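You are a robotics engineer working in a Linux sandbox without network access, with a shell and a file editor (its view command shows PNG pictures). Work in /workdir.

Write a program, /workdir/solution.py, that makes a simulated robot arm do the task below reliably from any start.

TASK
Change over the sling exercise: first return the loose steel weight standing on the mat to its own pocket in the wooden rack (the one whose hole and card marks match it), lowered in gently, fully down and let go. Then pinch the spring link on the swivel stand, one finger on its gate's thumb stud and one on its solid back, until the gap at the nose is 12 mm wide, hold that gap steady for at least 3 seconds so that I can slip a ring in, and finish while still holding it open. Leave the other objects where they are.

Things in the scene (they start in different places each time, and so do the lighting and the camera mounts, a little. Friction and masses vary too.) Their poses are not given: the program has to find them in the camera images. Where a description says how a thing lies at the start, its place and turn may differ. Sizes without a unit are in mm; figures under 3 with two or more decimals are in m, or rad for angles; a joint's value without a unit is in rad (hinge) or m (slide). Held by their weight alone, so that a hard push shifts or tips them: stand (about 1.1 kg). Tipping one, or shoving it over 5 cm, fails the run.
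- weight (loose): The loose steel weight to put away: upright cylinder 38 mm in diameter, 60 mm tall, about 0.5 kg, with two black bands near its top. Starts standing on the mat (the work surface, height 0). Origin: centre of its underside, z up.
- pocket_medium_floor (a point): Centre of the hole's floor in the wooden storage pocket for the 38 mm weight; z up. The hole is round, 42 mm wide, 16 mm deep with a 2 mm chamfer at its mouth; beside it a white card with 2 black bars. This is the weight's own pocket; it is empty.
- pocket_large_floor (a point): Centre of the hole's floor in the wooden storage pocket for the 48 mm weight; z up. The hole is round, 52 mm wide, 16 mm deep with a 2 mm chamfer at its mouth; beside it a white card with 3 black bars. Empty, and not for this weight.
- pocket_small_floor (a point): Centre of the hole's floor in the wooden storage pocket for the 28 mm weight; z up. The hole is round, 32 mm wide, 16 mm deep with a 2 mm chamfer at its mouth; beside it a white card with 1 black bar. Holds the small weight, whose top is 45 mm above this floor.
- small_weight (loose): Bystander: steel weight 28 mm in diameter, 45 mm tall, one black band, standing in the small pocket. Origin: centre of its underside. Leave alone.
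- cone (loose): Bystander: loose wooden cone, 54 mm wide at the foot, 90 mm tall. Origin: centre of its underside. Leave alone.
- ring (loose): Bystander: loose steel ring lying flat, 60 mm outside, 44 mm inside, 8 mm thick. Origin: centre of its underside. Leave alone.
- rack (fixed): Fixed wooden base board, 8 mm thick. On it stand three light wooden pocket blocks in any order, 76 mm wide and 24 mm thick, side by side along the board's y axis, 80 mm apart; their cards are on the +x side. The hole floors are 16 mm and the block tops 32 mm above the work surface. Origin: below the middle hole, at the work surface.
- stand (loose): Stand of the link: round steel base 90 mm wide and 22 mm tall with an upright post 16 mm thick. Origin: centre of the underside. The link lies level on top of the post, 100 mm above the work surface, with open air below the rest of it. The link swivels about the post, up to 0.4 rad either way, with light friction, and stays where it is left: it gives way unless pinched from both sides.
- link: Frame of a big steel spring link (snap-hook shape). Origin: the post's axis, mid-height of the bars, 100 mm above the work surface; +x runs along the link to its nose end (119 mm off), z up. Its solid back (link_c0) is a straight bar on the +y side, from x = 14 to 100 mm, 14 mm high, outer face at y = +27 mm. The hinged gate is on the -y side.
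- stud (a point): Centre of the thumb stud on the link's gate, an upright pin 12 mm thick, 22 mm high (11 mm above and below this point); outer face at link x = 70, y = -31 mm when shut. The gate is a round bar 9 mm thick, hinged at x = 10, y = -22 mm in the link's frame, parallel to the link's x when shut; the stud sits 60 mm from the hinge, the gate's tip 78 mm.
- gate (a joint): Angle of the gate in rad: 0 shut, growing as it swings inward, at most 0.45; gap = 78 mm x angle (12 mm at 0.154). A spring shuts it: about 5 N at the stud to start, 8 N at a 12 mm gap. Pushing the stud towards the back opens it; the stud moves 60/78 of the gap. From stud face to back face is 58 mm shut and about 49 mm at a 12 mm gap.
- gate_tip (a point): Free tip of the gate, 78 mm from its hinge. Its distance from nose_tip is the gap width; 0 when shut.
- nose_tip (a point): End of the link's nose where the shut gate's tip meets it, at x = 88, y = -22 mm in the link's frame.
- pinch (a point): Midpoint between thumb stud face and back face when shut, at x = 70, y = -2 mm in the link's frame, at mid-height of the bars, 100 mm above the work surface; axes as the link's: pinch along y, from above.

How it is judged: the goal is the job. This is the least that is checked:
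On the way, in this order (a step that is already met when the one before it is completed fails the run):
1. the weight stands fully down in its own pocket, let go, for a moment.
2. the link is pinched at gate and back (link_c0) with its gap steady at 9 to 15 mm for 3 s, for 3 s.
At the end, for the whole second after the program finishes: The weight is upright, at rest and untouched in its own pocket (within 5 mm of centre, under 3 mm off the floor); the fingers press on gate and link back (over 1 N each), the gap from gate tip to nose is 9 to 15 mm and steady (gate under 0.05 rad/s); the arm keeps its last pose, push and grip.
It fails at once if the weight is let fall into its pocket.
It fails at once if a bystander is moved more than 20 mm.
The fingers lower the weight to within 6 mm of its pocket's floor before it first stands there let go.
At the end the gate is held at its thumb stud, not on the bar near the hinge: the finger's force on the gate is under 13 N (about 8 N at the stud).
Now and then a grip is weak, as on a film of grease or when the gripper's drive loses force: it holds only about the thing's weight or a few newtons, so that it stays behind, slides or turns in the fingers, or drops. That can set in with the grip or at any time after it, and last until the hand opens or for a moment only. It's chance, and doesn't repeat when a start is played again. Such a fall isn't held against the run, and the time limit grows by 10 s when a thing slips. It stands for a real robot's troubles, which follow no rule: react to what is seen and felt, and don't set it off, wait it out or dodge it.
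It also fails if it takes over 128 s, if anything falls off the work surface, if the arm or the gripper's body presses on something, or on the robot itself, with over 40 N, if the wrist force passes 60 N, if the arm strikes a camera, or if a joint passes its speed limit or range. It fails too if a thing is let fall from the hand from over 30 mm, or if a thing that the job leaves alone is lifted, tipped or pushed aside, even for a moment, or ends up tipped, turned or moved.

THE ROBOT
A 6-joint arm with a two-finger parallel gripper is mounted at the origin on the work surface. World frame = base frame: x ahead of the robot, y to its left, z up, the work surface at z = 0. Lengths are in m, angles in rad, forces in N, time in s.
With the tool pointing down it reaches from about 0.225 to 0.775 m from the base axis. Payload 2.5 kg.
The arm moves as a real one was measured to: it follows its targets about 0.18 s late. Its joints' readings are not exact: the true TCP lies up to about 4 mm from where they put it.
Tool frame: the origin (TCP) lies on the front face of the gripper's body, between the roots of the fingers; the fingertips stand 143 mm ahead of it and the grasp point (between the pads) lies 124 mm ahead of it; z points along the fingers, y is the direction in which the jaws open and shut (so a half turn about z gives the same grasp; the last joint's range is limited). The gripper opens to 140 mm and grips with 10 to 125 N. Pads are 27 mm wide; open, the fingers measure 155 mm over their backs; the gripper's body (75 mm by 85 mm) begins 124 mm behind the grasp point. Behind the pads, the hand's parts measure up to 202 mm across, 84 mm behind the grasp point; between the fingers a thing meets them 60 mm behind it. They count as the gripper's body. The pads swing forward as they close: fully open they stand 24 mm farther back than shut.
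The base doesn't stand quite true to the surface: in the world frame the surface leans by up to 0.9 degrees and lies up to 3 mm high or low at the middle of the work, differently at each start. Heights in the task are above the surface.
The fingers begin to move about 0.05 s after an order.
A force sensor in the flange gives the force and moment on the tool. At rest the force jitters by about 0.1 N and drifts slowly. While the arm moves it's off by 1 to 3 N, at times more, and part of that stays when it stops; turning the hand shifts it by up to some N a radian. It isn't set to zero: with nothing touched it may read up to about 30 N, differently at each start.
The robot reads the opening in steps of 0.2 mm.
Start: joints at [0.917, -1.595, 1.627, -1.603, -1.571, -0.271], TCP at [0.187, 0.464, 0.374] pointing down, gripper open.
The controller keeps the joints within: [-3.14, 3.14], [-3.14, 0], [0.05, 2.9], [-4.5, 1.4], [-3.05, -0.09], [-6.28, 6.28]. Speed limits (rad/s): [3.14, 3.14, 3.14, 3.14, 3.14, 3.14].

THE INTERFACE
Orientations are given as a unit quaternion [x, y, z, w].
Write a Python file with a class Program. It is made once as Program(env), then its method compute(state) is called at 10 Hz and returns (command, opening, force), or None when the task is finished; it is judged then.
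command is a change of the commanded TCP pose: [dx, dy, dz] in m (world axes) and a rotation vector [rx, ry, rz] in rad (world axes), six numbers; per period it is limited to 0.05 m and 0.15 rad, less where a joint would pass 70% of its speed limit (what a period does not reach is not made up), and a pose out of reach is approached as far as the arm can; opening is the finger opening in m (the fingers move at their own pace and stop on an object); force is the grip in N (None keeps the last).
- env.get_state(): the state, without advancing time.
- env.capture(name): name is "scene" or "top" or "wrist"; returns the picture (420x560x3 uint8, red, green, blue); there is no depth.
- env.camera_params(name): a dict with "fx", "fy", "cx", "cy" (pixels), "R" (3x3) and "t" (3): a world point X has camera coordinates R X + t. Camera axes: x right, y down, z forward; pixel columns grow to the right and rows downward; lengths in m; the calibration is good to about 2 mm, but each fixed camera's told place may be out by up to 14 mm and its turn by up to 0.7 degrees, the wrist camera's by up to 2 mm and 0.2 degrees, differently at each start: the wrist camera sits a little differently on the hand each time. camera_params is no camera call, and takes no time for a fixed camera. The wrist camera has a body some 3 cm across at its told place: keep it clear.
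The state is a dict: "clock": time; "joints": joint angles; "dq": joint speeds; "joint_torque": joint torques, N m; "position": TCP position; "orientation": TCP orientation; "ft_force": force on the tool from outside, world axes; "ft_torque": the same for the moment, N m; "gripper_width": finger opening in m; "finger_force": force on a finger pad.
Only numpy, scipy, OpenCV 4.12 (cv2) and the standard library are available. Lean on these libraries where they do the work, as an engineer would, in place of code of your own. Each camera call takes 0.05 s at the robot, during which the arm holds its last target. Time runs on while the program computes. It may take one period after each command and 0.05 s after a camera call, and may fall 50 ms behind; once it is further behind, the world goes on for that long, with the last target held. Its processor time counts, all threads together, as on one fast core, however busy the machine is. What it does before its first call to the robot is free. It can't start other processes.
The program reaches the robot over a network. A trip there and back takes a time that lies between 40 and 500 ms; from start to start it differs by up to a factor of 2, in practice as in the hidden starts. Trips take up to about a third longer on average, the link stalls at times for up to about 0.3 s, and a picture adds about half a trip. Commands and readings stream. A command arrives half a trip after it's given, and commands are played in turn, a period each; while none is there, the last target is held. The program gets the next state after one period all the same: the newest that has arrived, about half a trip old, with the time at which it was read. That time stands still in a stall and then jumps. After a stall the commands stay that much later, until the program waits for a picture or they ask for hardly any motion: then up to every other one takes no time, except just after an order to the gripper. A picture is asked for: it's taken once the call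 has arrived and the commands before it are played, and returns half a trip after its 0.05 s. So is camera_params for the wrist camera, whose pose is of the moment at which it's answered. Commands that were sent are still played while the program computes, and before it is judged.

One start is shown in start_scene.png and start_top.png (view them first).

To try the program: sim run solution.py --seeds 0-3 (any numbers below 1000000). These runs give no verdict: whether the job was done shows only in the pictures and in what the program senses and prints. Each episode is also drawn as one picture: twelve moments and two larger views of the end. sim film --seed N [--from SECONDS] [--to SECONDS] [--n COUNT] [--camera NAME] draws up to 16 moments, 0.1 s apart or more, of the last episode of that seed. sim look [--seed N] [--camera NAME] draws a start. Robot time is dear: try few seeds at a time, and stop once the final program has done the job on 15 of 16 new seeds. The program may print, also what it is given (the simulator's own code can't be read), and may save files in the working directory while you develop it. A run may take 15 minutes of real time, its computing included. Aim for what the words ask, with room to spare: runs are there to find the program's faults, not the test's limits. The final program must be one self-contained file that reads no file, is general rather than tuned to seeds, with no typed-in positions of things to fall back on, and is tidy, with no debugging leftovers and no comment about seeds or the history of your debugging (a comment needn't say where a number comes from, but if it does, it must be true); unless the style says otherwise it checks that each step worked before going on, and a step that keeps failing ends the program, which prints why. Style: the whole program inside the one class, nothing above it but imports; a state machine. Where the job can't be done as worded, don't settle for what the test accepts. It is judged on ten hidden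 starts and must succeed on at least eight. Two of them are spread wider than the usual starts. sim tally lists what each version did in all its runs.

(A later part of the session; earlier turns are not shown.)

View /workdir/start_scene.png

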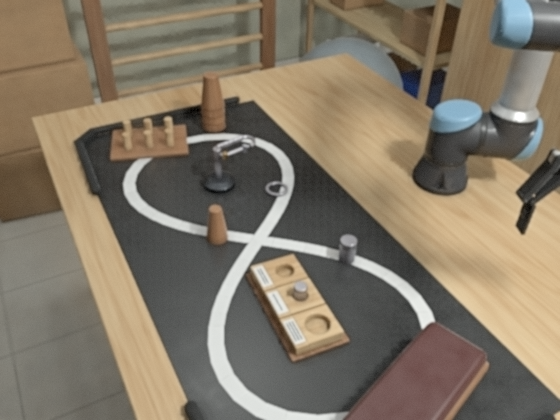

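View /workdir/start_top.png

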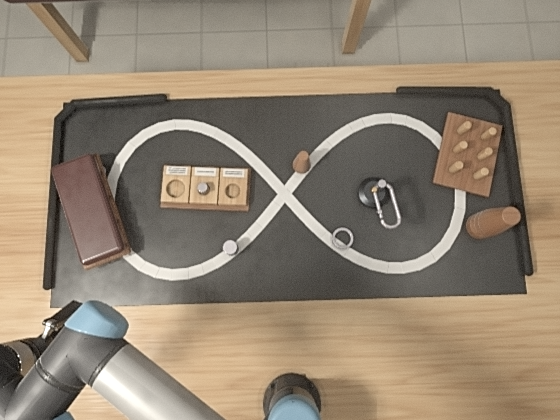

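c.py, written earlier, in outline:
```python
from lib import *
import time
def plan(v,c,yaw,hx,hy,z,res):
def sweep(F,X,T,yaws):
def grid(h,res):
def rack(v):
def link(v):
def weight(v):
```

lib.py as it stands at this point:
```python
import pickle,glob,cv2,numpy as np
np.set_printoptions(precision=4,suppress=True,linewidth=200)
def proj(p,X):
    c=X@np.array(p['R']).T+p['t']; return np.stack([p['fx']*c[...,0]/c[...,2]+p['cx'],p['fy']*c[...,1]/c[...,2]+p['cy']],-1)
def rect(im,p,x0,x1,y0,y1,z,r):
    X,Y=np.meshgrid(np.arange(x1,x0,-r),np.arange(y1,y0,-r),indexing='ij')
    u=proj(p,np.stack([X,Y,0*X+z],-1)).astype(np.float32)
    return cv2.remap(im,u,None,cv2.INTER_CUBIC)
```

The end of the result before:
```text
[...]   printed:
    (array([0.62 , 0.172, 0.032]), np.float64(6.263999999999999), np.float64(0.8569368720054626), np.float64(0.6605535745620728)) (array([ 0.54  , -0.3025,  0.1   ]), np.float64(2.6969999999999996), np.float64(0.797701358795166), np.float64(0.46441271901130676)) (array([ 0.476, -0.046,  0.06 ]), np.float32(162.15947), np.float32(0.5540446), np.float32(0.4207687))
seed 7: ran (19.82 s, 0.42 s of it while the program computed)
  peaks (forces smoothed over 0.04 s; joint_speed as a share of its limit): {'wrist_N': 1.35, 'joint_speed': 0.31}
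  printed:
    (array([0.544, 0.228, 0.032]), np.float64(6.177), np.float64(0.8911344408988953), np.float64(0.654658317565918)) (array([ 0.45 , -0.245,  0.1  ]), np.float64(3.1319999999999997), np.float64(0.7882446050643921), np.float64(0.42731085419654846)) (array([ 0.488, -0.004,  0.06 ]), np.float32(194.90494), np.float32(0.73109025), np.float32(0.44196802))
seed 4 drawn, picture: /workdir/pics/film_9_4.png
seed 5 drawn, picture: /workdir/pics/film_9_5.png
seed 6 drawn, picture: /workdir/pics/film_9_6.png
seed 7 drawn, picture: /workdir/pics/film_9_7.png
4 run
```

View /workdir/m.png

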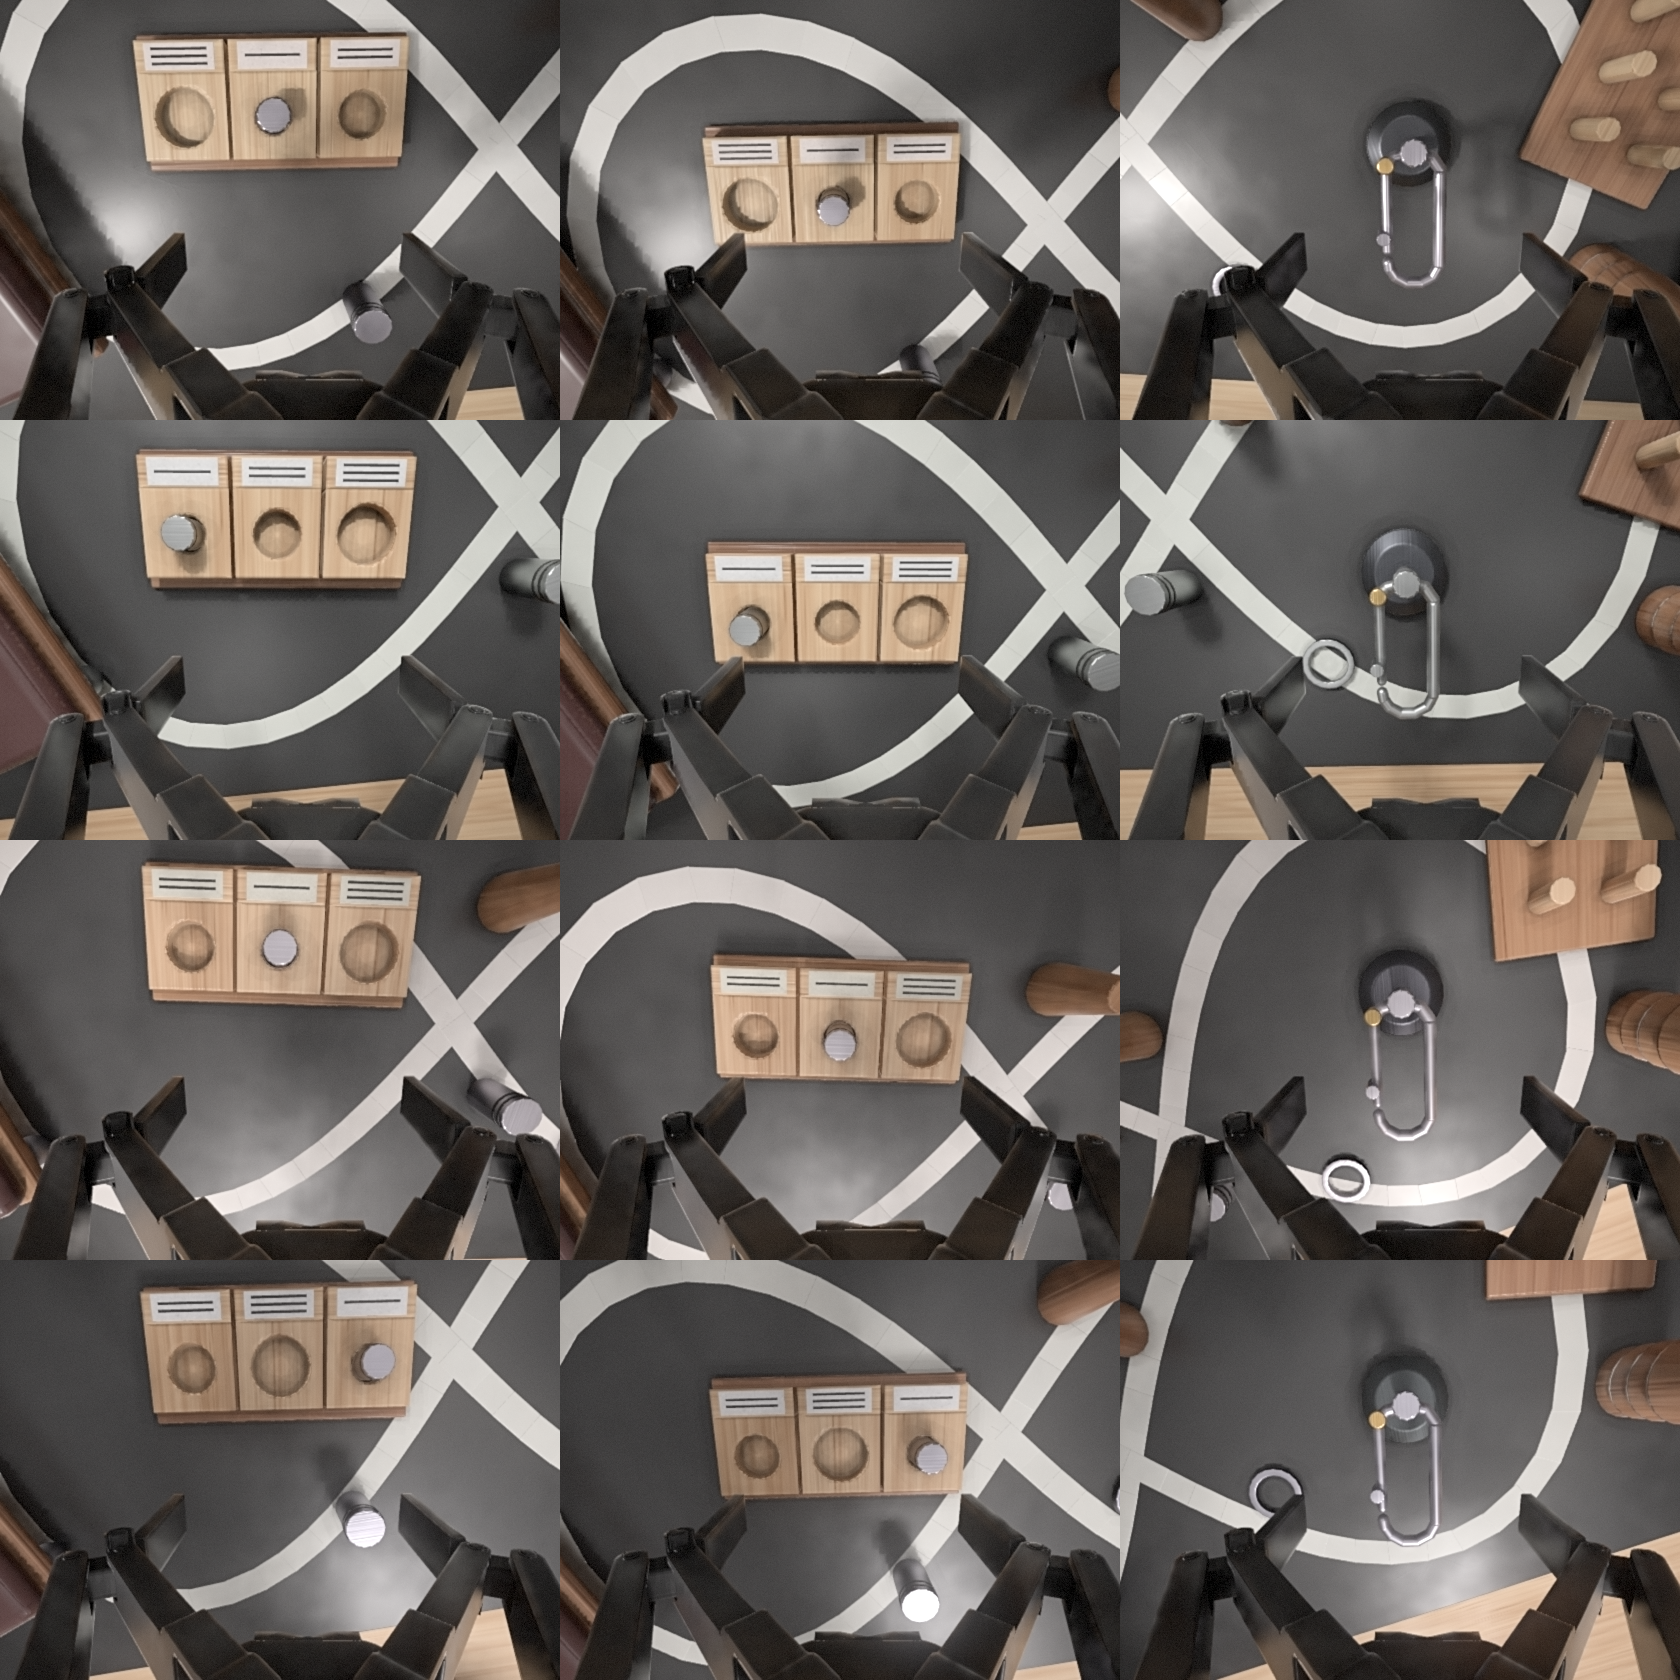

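```bash
cd /workdir; cat > t.py <<'E'
from c import *
A=[];B=[]
for f in sorted(glob.glob('d/p2_*')):
    D=pickle.load(open(f,'rb'))
    st=D[3][3]; from scipy.spatial.transform import Rotation as Rot
    R=Rot.from_quat(st['orientation']).as_matrix(); yaw=np.arctan2(R[1,0],R[0,0])
    A.append(np.hstack([plan(D[i][1:3],st['position']+R[:,0]*.015,yaw+np.pi/2,.13,.07,.032,1/3000)[0] for i in (2,3)]))
    st=D[7][3];R=Rot.from_quat(st['orientation']).as_matrix(); yaw=np.arctan2(R[1,0],R[0,0])
    B.append(np.hstack([plan(D[i][1:3],st['position'],yaw+np.pi,.095,.05,.111,1/4000)[0] for i in (6,7)]))
cv2.imwrite('m.png',np.vstack(A)[...,::-1]);cv2.imwrite('m2.png',np.vstack(B)[...,::-1])
E
python3 t.py
```

View /workdir/m.png

View /workdir/m2.png

```text
[ WARN:0@0.470] global loadsave.cpp:1063 imwrite_ Unsupported depth image for selected encoder is fallbacked to CV_8U.
```

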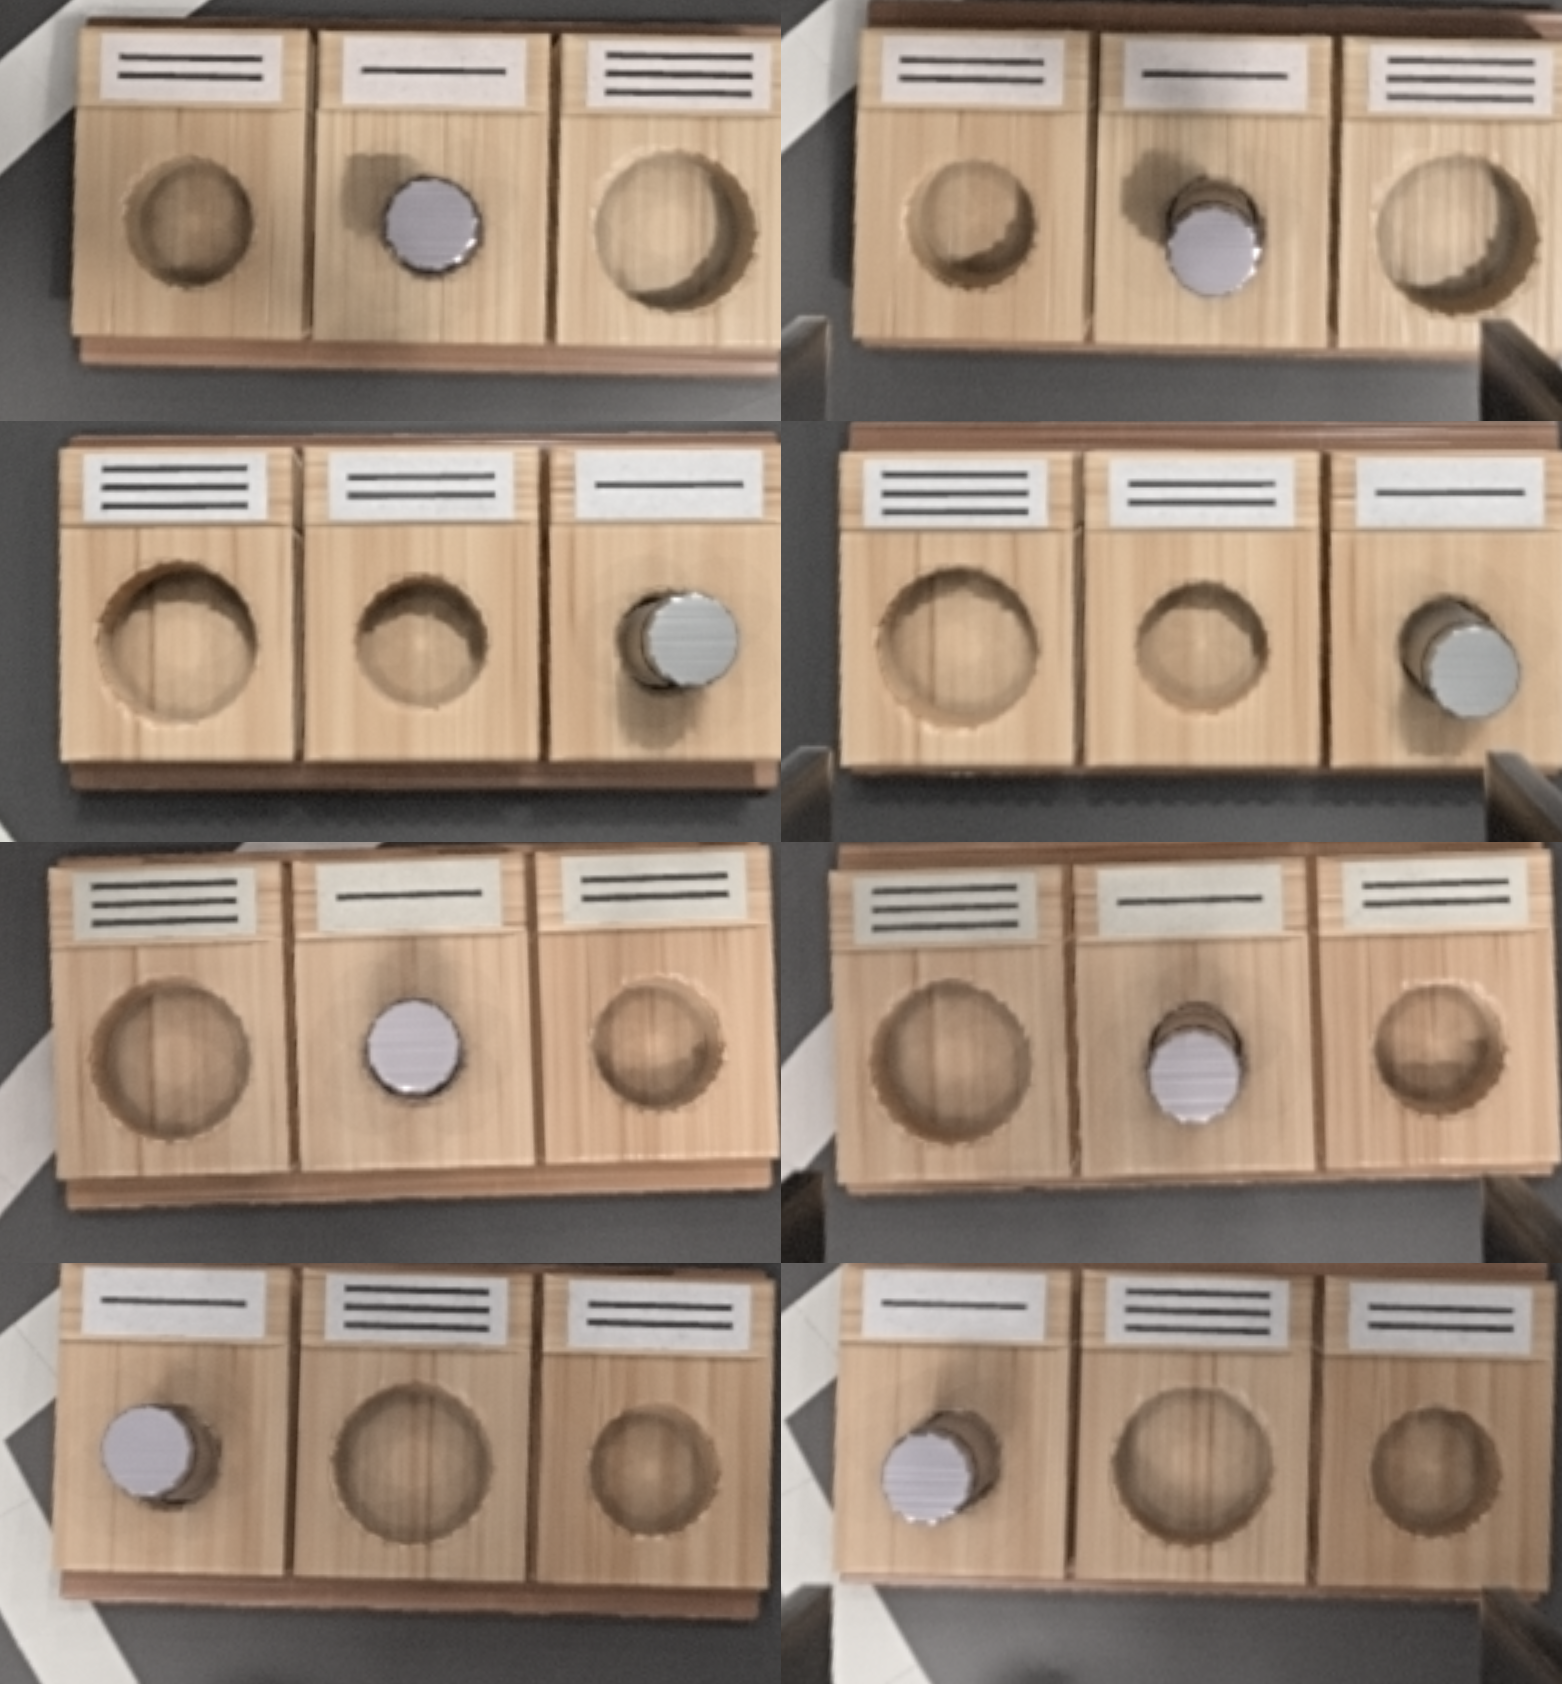

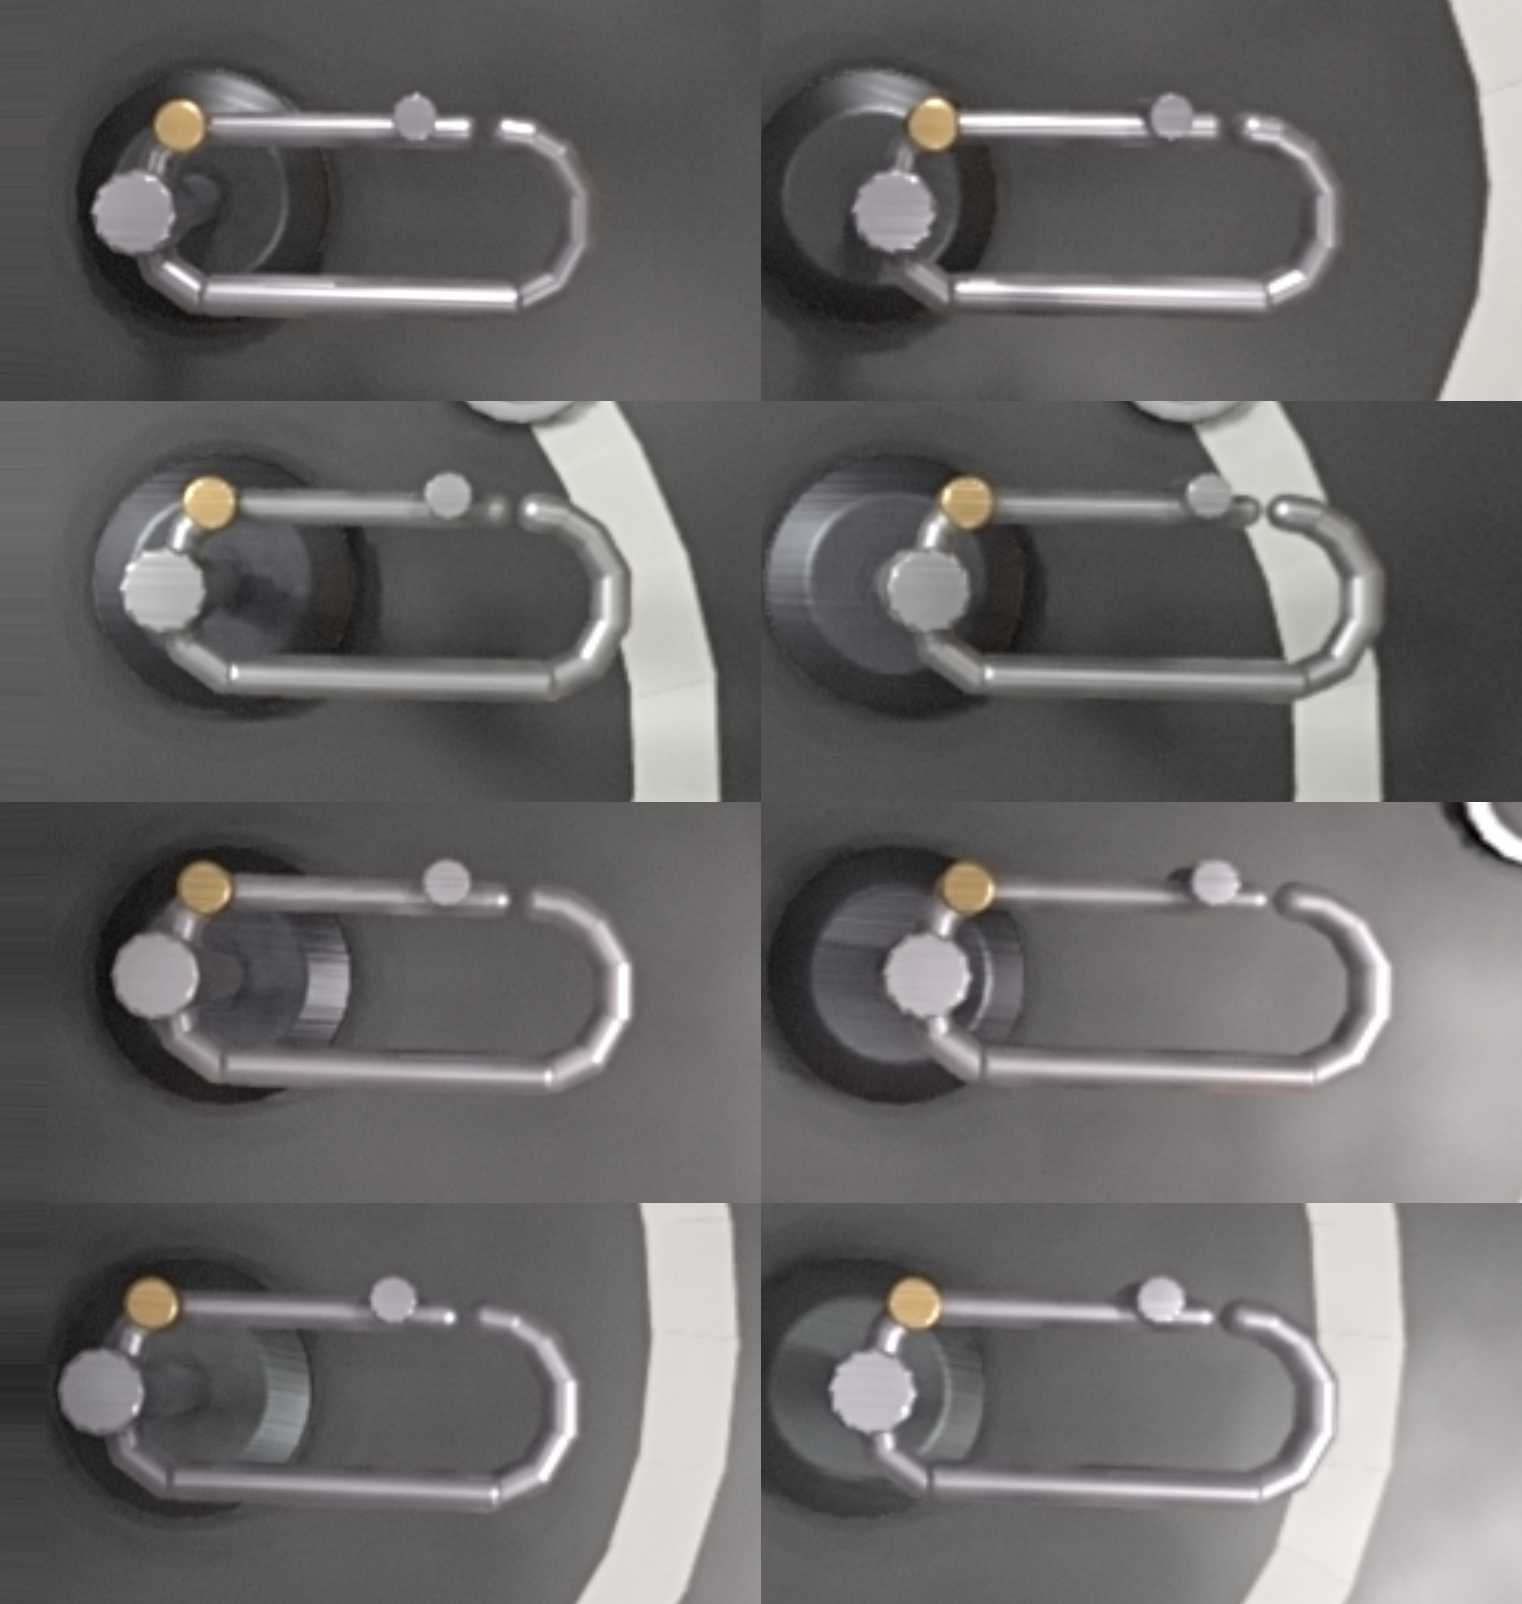

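```bash
cd /workdir; cat > solution.py <<'E'
import itertools
from collections import Counter
from types import SimpleNamespace

import cv2
import numpy as np
from scipy.optimize import least_squares
from scipy.spatial.transform import Rotation


class Program:
    """Puts the loose weight into its pocket, then pinches the spring link's gate open.

    A state machine: each state is a generator that yields one robot command per period and
    returns the name of the next state. Lengths are in m, angles in rad, forces in N.
    """

    PERIOD = 0.1
    MAX_VISITS = 5              # entries into one state before the program gives up
    UP = np.array([0.0, 0.0, 1.0])

    # Hand
    FINGER_LENGTH = 0.141       # TCP to fingertips, jaws about 40 mm apart
    GRASP_DEPTH = 0.121         # TCP to grasp point, jaws about 50 mm apart
    LOOK_HEIGHT = 0.26          # TCP height for looking at the mat and the rack
    LINK_LOOK_HEIGHT = 0.30
    BUMP_FORCE = 12.0           # change of wrist force that stops a move near things

    # Weight and rack
    WEIGHT_RADIUS = 0.019
    WEIGHT_HEIGHT = 0.060
    GRIP_OVERLAP = 0.037        # how far the fingertips reach down the weight's side
    GRIP_FORCE = 40.0
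    TOUCH_FORCE = 6.0
    BLOCK_TOP = 0.032
    BLOCK_PITCH = 0.080
    POCKET_DEPTH = 0.016
    CARD_X = 0.051              # hole centre to card centre
    BAR_PITCH, BAR_LENGTH, BAR_WIDTH = 0.0063, 0.048, 0.0025
    OWN_BARS = 2

    # Link, in its own frame; the discs are the flat tops of the hub, the hinge and the stud
    LINK_HEIGHT = 0.100
    HUB, HINGE, STUD = (0.0, 0.0, 0.010), (0.010, -0.022, 0.010), (0.070, -0.025, 0.011)
    DISC_RADII = (0.0103, 0.0065, 0.006)
    BACK_Y = 0.027
    PINCH_X = 0.066             # pads cover the stud and stay clear of the nose
    SHUT_WIDTH = 0.058
    STUD_ARM, GATE_LENGTH = 0.060, 0.078
    GAP = 0.012
    PINCH_FORCE = 25.0
    HOLD_TIME = 7.0

    def __init__(self, env):
        self.env = env
        self.state = env.get_state()
        self.position = np.array(self.state["position"], float)
        self.rotation = Rotation.from_quat(self.state["orientation"])
        self.opening, self.force = 0.14, self.GRIP_FORCE
        self.lens = env.camera_params("wrist")
        to_world = np.array(self.lens["R"]).T
        self.mount_rotation = self.rotation.inv().as_matrix() @ to_world
        self.mount_offset = self.rotation.inv().apply(-to_world @ self.lens["t"] - self.position)
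        self.trouble = "nothing went wrong"
        self.machine = self._run()

    def compute(self, state):
        self.state = state
        return next(self.machine, None)

    def _run(self):
        visits = Counter()
        name = "survey"
        while name != "done":
            visits[name] += 1
            if visits[name] > self.MAX_VISITS:
                print(f"Giving up at step '{name}': {self.trouble}.")
                return
            name = yield from getattr(self, "_state_" + name)()

    def _retry(self, name, why):
        self.trouble = why
        print(f"{self.state['clock']:.1f} s: {why}; going to step '{name}'.")
        return name

    #STATES#

    # ------------------------------------------------------------------ motion

    def _command(self, shift=(0, 0, 0), turn=(0, 0, 0)):
        self.position = self.position + shift
        self.rotation = Rotation.from_rotvec(turn) * self.rotation
        return np.r_[shift, turn].astype(float), self.opening, self.force

    def _wait(self, seconds, until=None):
        """Holds still; returns True as soon as `until` holds."""
        for _ in range(round(seconds / self.PERIOD)):
            yield self._command()
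            if until and until():
                return True
        return False

    def _settled(self):
        turn = Rotation.from_quat(self.state["orientation"]) * self.rotation.inv()
        return (np.linalg.norm(self.state["position"] - self.position) < 0.0003
                and turn.magnitude() < 0.002 and np.abs(self.state["dq"]).max() < 0.015)

    def _move(self, goal, rotation=None, speed=0.3, stop=None, settle=True):
        """Straight, smooth move. Returns False if `stop` cut it short; the hand then goes
        back to where it was when the reading that stopped it was taken."""
        shift = goal - self.position
        turn = np.zeros(3) if rotation is None else (rotation * self.rotation.inv()).as_rotvec()
        seconds = max(np.linalg.norm(shift) / speed, np.linalg.norm(turn) / 0.9, self.PERIOD)
        ramp = 4 if speed > 0.02 else 1
        shares = np.convolve(np.ones(int(np.ceil(seconds / self.PERIOD))), np.ones(ramp))
        for share in shares / shares.sum():
            yield self._command(share * shift, share * turn)
            if stop and stop():
                break
        else:
            if settle:
                yield from self._wait(2.0, lambda: self._settled() or (stop and stop()))
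            if not (stop and stop()):
                return True
        yield from self._move(np.array(self.state["position"]), speed=0.1)
        return False

    def _rise_to(self, height):
        if self.position[2] < height:
            yield from self._move(np.r_[self.position[:2], height], speed=0.2, settle=False)

    def _set_jaws(self, opening, force=None):
        self.opening, self.force = opening, force or self.force
        return (yield from self._wait(
            2.5, lambda: abs(self.state["gripper_width"] - opening) < 0.002))

    def _bump_guard(self):
        rest = np.array(self.state["ft_force"])
        return lambda: np.linalg.norm(self.state["ft_force"] - rest) > self.BUMP_FORCE

    @staticmethod
    def _pointing_down(yaw):
        return Rotation.from_euler("xz", [np.pi, yaw])

    @staticmethod
    def _outward(yaw, point):
        """Of `yaw` and its half turn, the one that keeps the wrist camera away from the base."""
        radial = np.arctan2(point[1], point[0])
        return radial + (yaw - radial + np.pi / 2) % np.pi - np.pi / 2

    @staticmethod
    def _place(origin, yaw, local):
        return origin + Rotation.from_euler("z", yaw).apply(local)

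    # ------------------------------------------------------------------ pictures

    def _view(self, name, lens, rotation, centre):
        colour = self.env.capture(name).astype(np.float32)
        return SimpleNamespace(colour=colour, grey=colour.mean(axis=2), R=rotation, centre=centre,
                               focal=np.array([lens["fx"], lens["fy"]]),
                               middle=np.array([lens["cx"], lens["cy"]]))

    def _top_view(self):
        lens = self.env.camera_params("top")
        rotation = np.array(lens["R"])
        return self._view("top", lens, rotation, -rotation.T @ lens["t"])

    def _wrist_view(self):
        """A picture from the hand, which must be at rest."""
        hand = Rotation.from_quat(self.state["orientation"])
        return self._view("wrist", self.lens, (hand.as_matrix() @ self.mount_rotation).T,
                          self.state["position"] + hand.apply(self.mount_offset))

    def _look_from(self, point, yaw, height, back):
        """A wrist picture with the TCP `back` behind the spot above `point`."""
        yield from self._rise_to(height - 0.02)
        spot = self._place(np.r_[point[:2], height], yaw, [-back, 0, 0])
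        yield from self._move(spot, self._pointing_down(yaw))
        return self._wrist_view()

    @staticmethod
    def _sample(view, image, points):
        local = (points - view.centre) @ view.R.T
        pixels = local[..., :2] / local[..., 2:] * view.focal + view.middle
        return cv2.remap(image, pixels.astype(np.float32), None, cv2.INTER_CUBIC,
                         borderMode=cv2.BORDER_REPLICATE).clip(0, 255)

    @staticmethod
    def _grid(half_x, half_y, step):
        nx, ny = round(half_x / step), round(half_y / step)
        return np.meshgrid(np.arange(-nx, nx + 1) * step, np.arange(-ny, ny + 1) * step)

    def _plan(self, view, centre, half_x, half_y, step):
        """The picture resampled on a level plane: columns along x, rows along y."""
        x, y = self._grid(half_x, half_y, step)
        points = centre + np.stack([x, y, 0 * x], axis=-1)
        return self._sample(view, view.colour, points), points

    def _reach_plan(self, view, height, step):
        """A plan of the ground that the arm reaches ahead of it."""
        return self._plan(view, np.array([0.5, 0.0, height]), 0.3, 0.6, step)

    @staticmethod
    def _warmth(colour):
        """About 0 for steel, mat and paper, over 0.15 for wood and brass."""
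        return (colour[..., 0] - colour[..., 2]) / (colour[..., 0] + colour[..., 2] + 20)

    @staticmethod
    def _sweep(feature, points, template, yaws):
        """Best (score, place, yaw) of a square template turned through `yaws`."""
        n = len(template) // 2
        padded = cv2.copyMakeBorder(feature, n, n, n, n, cv2.BORDER_REPLICATE)
        best = (-1.0, None, None)
        for yaw in yaws:
            turn = cv2.getRotationMatrix2D((n, n), -np.degrees(yaw), 1)
            turned = cv2.warpAffine(template.astype(np.float32), turn, template.shape)
            _, score, _, (col, row) = cv2.minMaxLoc(
                cv2.matchTemplate(padded, turned, cv2.TM_CCOEFF_NORMED))
            if score > best[0]:
                best = (score, points[row, col], yaw)
        return best

    def _rim_score(self, plan, radius, step):
        """For each pixel, how well edges follow a circle around it; 1 is a full rim."""
        grey = cv2.GaussianBlur(np.log(plan.mean(axis=2) + 20), (0, 0), 0.8)
        slope = (cv2.Sobel(grey, -1, 1, 0) + 1j * cv2.Sobel(grey, -1, 0, 1)) / 8
        edges = slope ** 2 / (np.abs(slope) ** 2 + 0.02 ** 2)
        x, y = self._grid(radius + 3 * step, radius + 3 * step, step)
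        band = np.exp(-0.5 * ((np.hypot(x, y) - radius) / (0.75 * step)) ** 2)
        kernel = band / band.sum() * np.exp(2j * np.arctan2(y, x))
        return (cv2.filter2D(edges.real.copy(), -1, kernel.real)
                + cv2.filter2D(edges.imag.copy(), -1, kernel.imag))

    def _disc_mean(self, image, radius, step):
        disc = np.hypot(*self._grid(radius, radius, step)) <= radius
        return cv2.filter2D(image, -1, disc / disc.sum())

    @staticmethod
    def _circle(centre, radius, count=40):
        """Outline points of a level circle and their outward normals."""
        angle = np.linspace(0, 2 * np.pi, count, endpoint=False)
        normals = np.c_[np.cos(angle), np.sin(angle), np.zeros(count)]
        return centre + radius * normals, normals

    def _fit(self, views, outline, guess, reaches, dark_inside=False):
        """Fits outline(parameters) -> (points, level normals) to the edges in the views.
        Returns the parameters and the share of the outline that lies on an edge."""
        parameters, step = np.array(guess, float), 0.00025
        for reach in reaches:
            points, normals = outline(parameters)
            offsets = np.arange(-reach, reach + step / 2, step)
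            sightings = []
            for view in views:
                lines = points[:, None] + offsets[:, None] * normals[:, None]
                profile = cv2.GaussianBlur(self._sample(view, view.grey, lines), (5, 1), 1.2)
                slope = np.gradient(profile, axis=1)
                slope = slope.clip(0) if dark_inside else np.abs(slope)
                peak = (slope * np.exp(-0.5 * (offsets / reach) ** 2)).argmax(axis=1)
                near = slope ** 2 * (np.abs(offsets - offsets[peak, None]) < 2.5 * step) + 1e-9
                edge = points + normals * (near @ offsets / near.sum(axis=1))[:, None]
                sightings.append((view.centre, edge - view.centre, slope.max(axis=1) > 1.5))

            def misses(trial):
                at, across = outline(trial)
                return np.concatenate([
                    ((eye + rays * (at[:, 2:] - eye[2]) / rays[:, 2:] - at) * across).sum(axis=1)
                    * clear for eye, rays, clear in sightings]) * 1000

            result = least_squares(misses, parameters, loss="cauchy", f_scale=0.4,
                                   x_scale="jac", max_nfev=12)
            parameters = result.x
        clear = np.concatenate([sighting[2] for sighting in sightings])
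        return parameters, np.mean(clear & (np.abs(result.fun) < 0.7))

    # ------------------------------------------------------------------ finding the rack

    def _spot_rack(self, view):
        """Rough (score, centre, yaw): three blocks of wood with pale cards along one side."""
        step = 0.004
        plan, points = self._reach_plan(view, self.BLOCK_TOP, step)
        x, y = self._grid(0.14, 0.14, step)
        template = (np.abs(y) < 0.12) * (x > -0.046) * np.where(x < 0.04, 1.0, 0.4 * (x < 0.066))
        return self._sweep(self._warmth(plan).clip(0.05, 0.18), points, template,
                           np.radians(np.arange(-180, 180, 5)))

    def _bar_centres(self, order):
        return [(self.CARD_X + (bar - (count - 1) / 2) * self.BAR_PITCH,
                 (block - 1) * self.BLOCK_PITCH)
                for block, count in enumerate(order) for bar in range(count)]

    def _read_cards(self, view, centre, yaw):
        """(score, centre, yaw, bars on each card along y) from a close picture."""
        step = 0.001
        plan, points = self._plan(view, centre, 0.17, 0.17, step)
        dark = cv2.morphologyEx(plan[..., 0], cv2.MORPH_BLACKHAT, np.ones((5, 5)))
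        dark *= np.abs(self._warmth(cv2.blur(plan, (7, 7)))) < 0.1
        x, y = self._grid(0.125, 0.125, step)

        def bars(order):
            return cv2.GaussianBlur(np.float32(sum(
                (np.abs(x - bx) < self.BAR_WIDTH * 0.6) & (np.abs(y - by) < self.BAR_LENGTH / 2)
                for bx, by in self._bar_centres(order))), (0, 0), 1.0)

        yaws = yaw + np.radians(np.arange(-7.5, 8, 1.5))
        return max(((*self._sweep(dark, points, bars(order), yaws), order)
                    for order in itertools.permutations((1, 2, 3))), key=lambda found: found[0])

    def _fit_rack(self, views, centre, yaw, order):
        """((x, y, z of the middle hole's mouth, yaw), quality) from the card bars."""
        sides = []
        for (bx, by), sign in itertools.product(self._bar_centres(order), (-1, 1)):
            sides += [(bx + sign * self.BAR_WIDTH / 2, by + along, 0, sign, 0, 0)
                      for along in np.linspace(-0.02, 0.02, 6)]
            sides += [(bx, by + sign * self.BAR_LENGTH / 2, 0, 0, sign, 0)] * 2
        sides = np.array(sides)

        def outline(pose):
            return self._place(pose[:3], pose[3], sides[:, :3]), self._place(0, pose[3], sides[:, 3:])

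        return self._fit(views, outline, np.r_[centre, yaw], (0.003, 0.002, 0.0015), True)

    def _on_rack(self, points, margin):
        local = self._place(0, -self.rack_yaw, np.reshape(points - self.rack, (-1, 3)))
        inside = (np.abs(local[:, 0] - 0.013) < 0.051 + margin) & (np.abs(local[:, 1]) < 0.118 + margin)
        return inside.reshape(np.shape(points)[:-1])

    # ------------------------------------------------------------------ finding the weight

    def _weight_score(self, plan, step):
        """How much each pixel looks like the middle of the weight's top: a plain, bright,
        colourless disc with no second rim around it, as the ring has."""
        grey = np.log(plan.mean(axis=2) + 20)
        mean = self._disc_mean(grey, 0.014, step)
        spread = np.sqrt((self._disc_mean(grey ** 2, 0.014, step) - mean ** 2).clip(0))
        steel = (self._disc_mean(self._warmth(plan), 0.014, step) < 0.08) & (mean > np.log(115))
        outer = cv2.dilate(self._rim_score(plan, 0.029, step), np.ones((3, 3)))
        return (steel * self._rim_score(plan, self.WEIGHT_RADIUS, step)
                - (outer - 0.3).clip(0) - 2 * (spread - 0.08).clip(0))

    def _spot_weight(self, view, centre, half):
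        """Best (score, centre of the top) in a square on the level of `centre`."""
        step = 0.0015
        plan, points = self._plan(view, centre, half + 0.03, half + 0.03, step)
        score = self._weight_score(plan, step)
        score[np.abs(points - centre).max(axis=2) > half] = -1
        return score.max(), points[np.unravel_index(score.argmax(), score.shape)]

    def _fit_weight(self, views, top):
        """((x, y, z of the top's centre, radius), quality) from two views."""
        return self._fit(views, lambda p: self._circle(p[:3], p[3]),
                         np.r_[top, self.WEIGHT_RADIUS], (0.004, 0.0025, 0.0015))

    # ------------------------------------------------------------------ finding the link

    def _spot_link(self, view):
        """Rough (score, middle, yaw) of the loop of thin bright bars; the ends may be swapped."""
        step = 0.0025
        plan, points = self._reach_plan(view, self.LINK_HEIGHT, step)
        thin = cv2.morphologyEx(np.log(plan.min(axis=2) + 20), cv2.MORPH_TOPHAT,
                                cv2.getStructuringElement(cv2.MORPH_ELLIPSE, (7, 7)))
        loop = np.array([(-55, 0), (-41, 22), (45, 22), (56, 14), (60, 0), (55, -14), (43, -22),
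                         (-45, -22)]) / 1000
        template = np.zeros((65, 65), np.float32)
        cv2.polylines(template, [np.int32(np.round(loop / step) + 32)], True, 1, 3)
        return self._sweep(thin.clip(0, 0.6), points, cv2.GaussianBlur(template, (0, 0), 0.8),
                           np.radians(np.arange(-180, 180, 5)))

    def _match_link(self, view, middle):
        """(score, origin, yaw) of the three discs, the hinge's being brass, in a close picture."""
        step = 0.001
        plan, points = self._plan(view, middle + self.STUD[2] * self.UP, 0.12, 0.12, step)
        scores = [self._rim_score(plan, radius, step) for radius in self.DISC_RADII]
        warmth = self._warmth(plan)
        scores[1] += 3 * (self._disc_mean(warmth, 0.005, step)
                          - self._disc_mean(warmth, 0.014, step)).clip(0, 0.25)
        scores = [cv2.dilate(score, np.ones((3, 3))) + 0.05 * score for score in scores]
        best = (-1.0, None, None)
        for yaw in np.radians(np.arange(-180, 180, 1.5)):
            shifts = np.round(self._place(0, yaw, [self.HUB, self.HINGE, self.STUD]) / step)
            total = sum(np.roll(score, (-int(dy), -int(dx)), (0, 1))
                        for score, (dx, dy, _) in zip(scores, shifts))
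            _, score, _, (col, row) = cv2.minMaxLoc(total)
            if score > best[0]:
                best = (score, points[row, col] - self.STUD[2] * self.UP, yaw)
        return best

    def _link_outline(self, origin, yaw, gate=0.0):
        stud = self._place(np.array(self.HINGE), gate, np.subtract(self.STUD, self.HINGE))
        centres = self._place(origin, yaw, [self.HUB, self.HINGE, stud])
        return np.hstack([self._circle(c, r, 28) for c, r in zip(centres, self.DISC_RADII)])

    def _fit_link(self, views, origin, yaw):
        """((x, y, z of the origin, yaw), quality) of the shut link from two views."""
        return self._fit(views, lambda p: self._link_outline(p[:3], p[3]), np.r_[origin, yaw],
                         (0.003, 0.002, 0.0015))
E
cat > off.py <<'E'
from lib import *
import time,importlib,solution
from types import SimpleNamespace as NS
P=solution.Program.__new__(solution.Program)
def V(im,p):
    c=im.astype(np.float32);R=np.array(p['R']);return NS(colour=c,grey=c.mean(2),R=R,centre=-R.T@p['t'],focal=np.array([p['fx'],p['fy']]),middle=np.array([p['cx'],p['cy']]))
E
cat > t.py <<'E'
from off import *
for f in sorted(glob.glob('d/p2_*')):
    D=pickle.load(open(f,'rb')); v=[V(*d[1:3]) for d in D]; t=time.process_time()
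    s,c,y=P._spot_rack(v[0]); r=P._read_cards(v[2],c,y); t1=time.process_time()-t; pose,q=P._fit_rack(v[2:4],*r[1:]); print('rack',s,r,pose,q,t1)
    for b,n in enumerate(r[3]):
        if n>1:
            h=P._place(pose[:3],pose[3],[0,(b-1)*.08,0])
            for vv in (v[2:3],v[3:4]):
                p,q=P._fit(vv,lambda p:P._circle(np.r_[p[:2],h[2]],p[2]),np.r_[h[:2],.0165+.005*(n-1)],(.003,.002,.0015),True)
                print('   hole',n,P._place(0,-pose[3],np.r_[p[:2],h[2]]-h)*1000,p[2],q)
    w=P._spot_weight(v[4],np.r_[D[5][3]['position'][:2],.06],.05); print('weight',w,P._fit_weight(v[4:6],w[1]))
    s,c,y=P._spot_link(v[0]); t=time.process_time(); m=P._match_link(v[6],c); pose,q=P._fit_link(v[6:8],*m[1:]); print('link',s,m,pose,q,time.process_time()-t)
    for c,r in zip((P.HUB,P.HINGE,P.STUD),P.DISC_RADII):
        p,q=P._fit(v[6:8],lambda p:P._circle(p[:3],p[3]),np.r_[P._place(pose[:3],pose[3],c),r],(.002,.0015))
        print('   disc',P._place(0,-pose[3],p[:3]-pose[:3])*1000,p[3],q)
E
python3 t.py
```

```text
rack 0.8723275065422058 (0.8441575169563293, array([0.616, 0.225, 0.032]), np.float64(-0.08726646259971647), (2, 1, 3)) [ 0.6149  0.2247  0.0373 -0.0891] 0.9635416666666666 0.6498346690000001
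   hole 2 [0.1648 0.2539 0.    ] 0.02124167114921393 1.0
   hole 2 [0.7451 0.5127 0.    ] 0.02117489751979482 1.0
   hole 3 [-0.2198 -0.3618  0.    ] 0.026310481649888088 1.0
   hole 3 [-0.0535 -0.2048  0.    ] 0.026334115015548026 1.0
weight (np.float32(0.64374346), array([0.4075, 0.1505, 0.06  ])) (array([0.4077, 0.1496, 0.0596, 0.0183]), np.float64(0.8875))
link 0.8063802719116211 (2.7533388137817383, array([ 0.5835, -0.303 ,  0.1   ]), np.float64(-3.036872898470133)) [ 0.5842 -0.303   0.0975 -3.0445] 0.8630952380952381 0.07401785499999991
   disc [-0.0837  0.0395 13.7046] 0.010155771981789068 0.9625
   disc [ 10.0752 -22.1656   8.3504] 0.006273297636434764 0.975
   disc [ 69.8526 -25.1774  10.6319] 0.005549751079542102 0.975
rack 0.8768007755279541 (0.8350661993026733, array([0.557, 0.235, 0.032]), np.float64(-0.11344640137963141), (3, 2, 1)) [ 0.5557  0.2372  0.0404 -0.1092] 0.9791666666666666 0.522887753
   hole 3 [0.1686 0.5352 0.    ] 0.026136617334991133 1.0
   hole 3 [0.9316 0.2647 0.    ] 0.02614651824441486 1.0
   hole 2 [ 0.3604 -0.0074  0.    ] 0.021237614056714368 0.925
   hole 2 [ 0.7024 -0.3078  0.    ] 0.021243080975224808 0.95
weight (np.float32(0.9003557), array([ 0.491 , -0.0025,  0.06  ])) (array([ 0.4903, -0.0034,  0.0633,  0.0184]), np.float64(0.9625))
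link 0.7837222814559937 (2.9765067100524902, array([ 0.504, -0.242,  0.1  ]), np.float64(-3.115412714809878)) [ 0.5036 -0.2425  0.1002 -3.1314] 0.8571428571428571 0.07850950000000001
   disc [ 0.0102 -0.0033 13.9045] 0.010069293906798185 0.95
   disc [  9.8955 -22.1694   7.8171] 0.006397182397662716 0.9875
   disc [ 70.0998 -24.964   11.256 ] 0.005571301350512447 0.9875
rack 0.8357166647911072 (0.7619693279266357, array([0.637, 0.18 , 0.032]), np.float64(-0.06108652381980153), (3, 1, 2)) [ 0.6352  0.1797  0.0385 -0.0505] 0.9947916666666666 0.5359594879999996
   hole 3 [-0.2409  0.2309  0.    ] 0.026194642940626484 0.9
   hole 3 [0.4325 0.2432 0.    ] 0.02634709357679218 0.95
   hole 2 [-0.2393 -0.1665  0.    ] 0.021391186190302672 0.95
   hole 2 [-0.2249 -0.174   0.    ] 0.021417989660760955 1.0
weight (np.float32(0.7454394), array([ 0.4805, -0.04  ,  0.06  ])) (array([ 0.4819, -0.0404,  0.065 ,  0.0183]), np.float64(0.875))
link 0.7981752157211304 (2.8805999755859375, array([ 0.5925, -0.3195,  0.1   ]), np.float64(2.722713633111154)) [ 0.592  -0.3199  0.1056  2.7333] 0.7738095238095238 0.07630459800000011
   disc [ 0.0215 -0.059  14.3321] 0.010240252605484381 0.975
   disc [  9.9387 -22.0941   7.9638] 0.006374991776877572 0.925
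   disc [ 69.8559 -25.3361  11.1168] 0.005493489103087954 1.0
rack 0.853518009185791 (0.8357657790184021, array([0.58 , 0.168, 0.032]), np.float64(-0.17453292519943295), (1, 3, 2)) [ 0.5793  0.1678  0.0358 -0.1663] 1.0 0.6113164540000002
   hole 3 [-0.2577  0.0413  0.    ] 0.026311319986989858 0.9
   hole 3 [-0.0154 -0.153   0.    ] 0.026174765717404135 0.95
   hole 2 [-0.0786 -0.2891  0.    ] 0.021493438680141915 1.0
   hole 2 [ 0.1337 -0.3309  0.    ] 0.021435157626285086 1.0
weight (np.float32(0.64094687), array([0.421, 0.12 , 0.06 ])) (array([0.4219, 0.119 , 0.0618, 0.0185]), np.float64(0.9))
link 0.7654662728309631 (3.030395984649658, array([ 0.5175, -0.3135,  0.1   ]), np.float64(2.8012534494508987)) [ 0.517  -0.3134  0.1047  2.8244] 0.7261904761904762 0.07805715000000024
   disc [ 0.0928 -0.1311 14.8847] 0.010106396905684854 0.95
   disc [ 10.0632 -22.3646   7.5633] 0.006191695869376373 0.9625
   disc [ 69.9143 -25.3929  11.3009] 0.005500003979176075 0.9875
```

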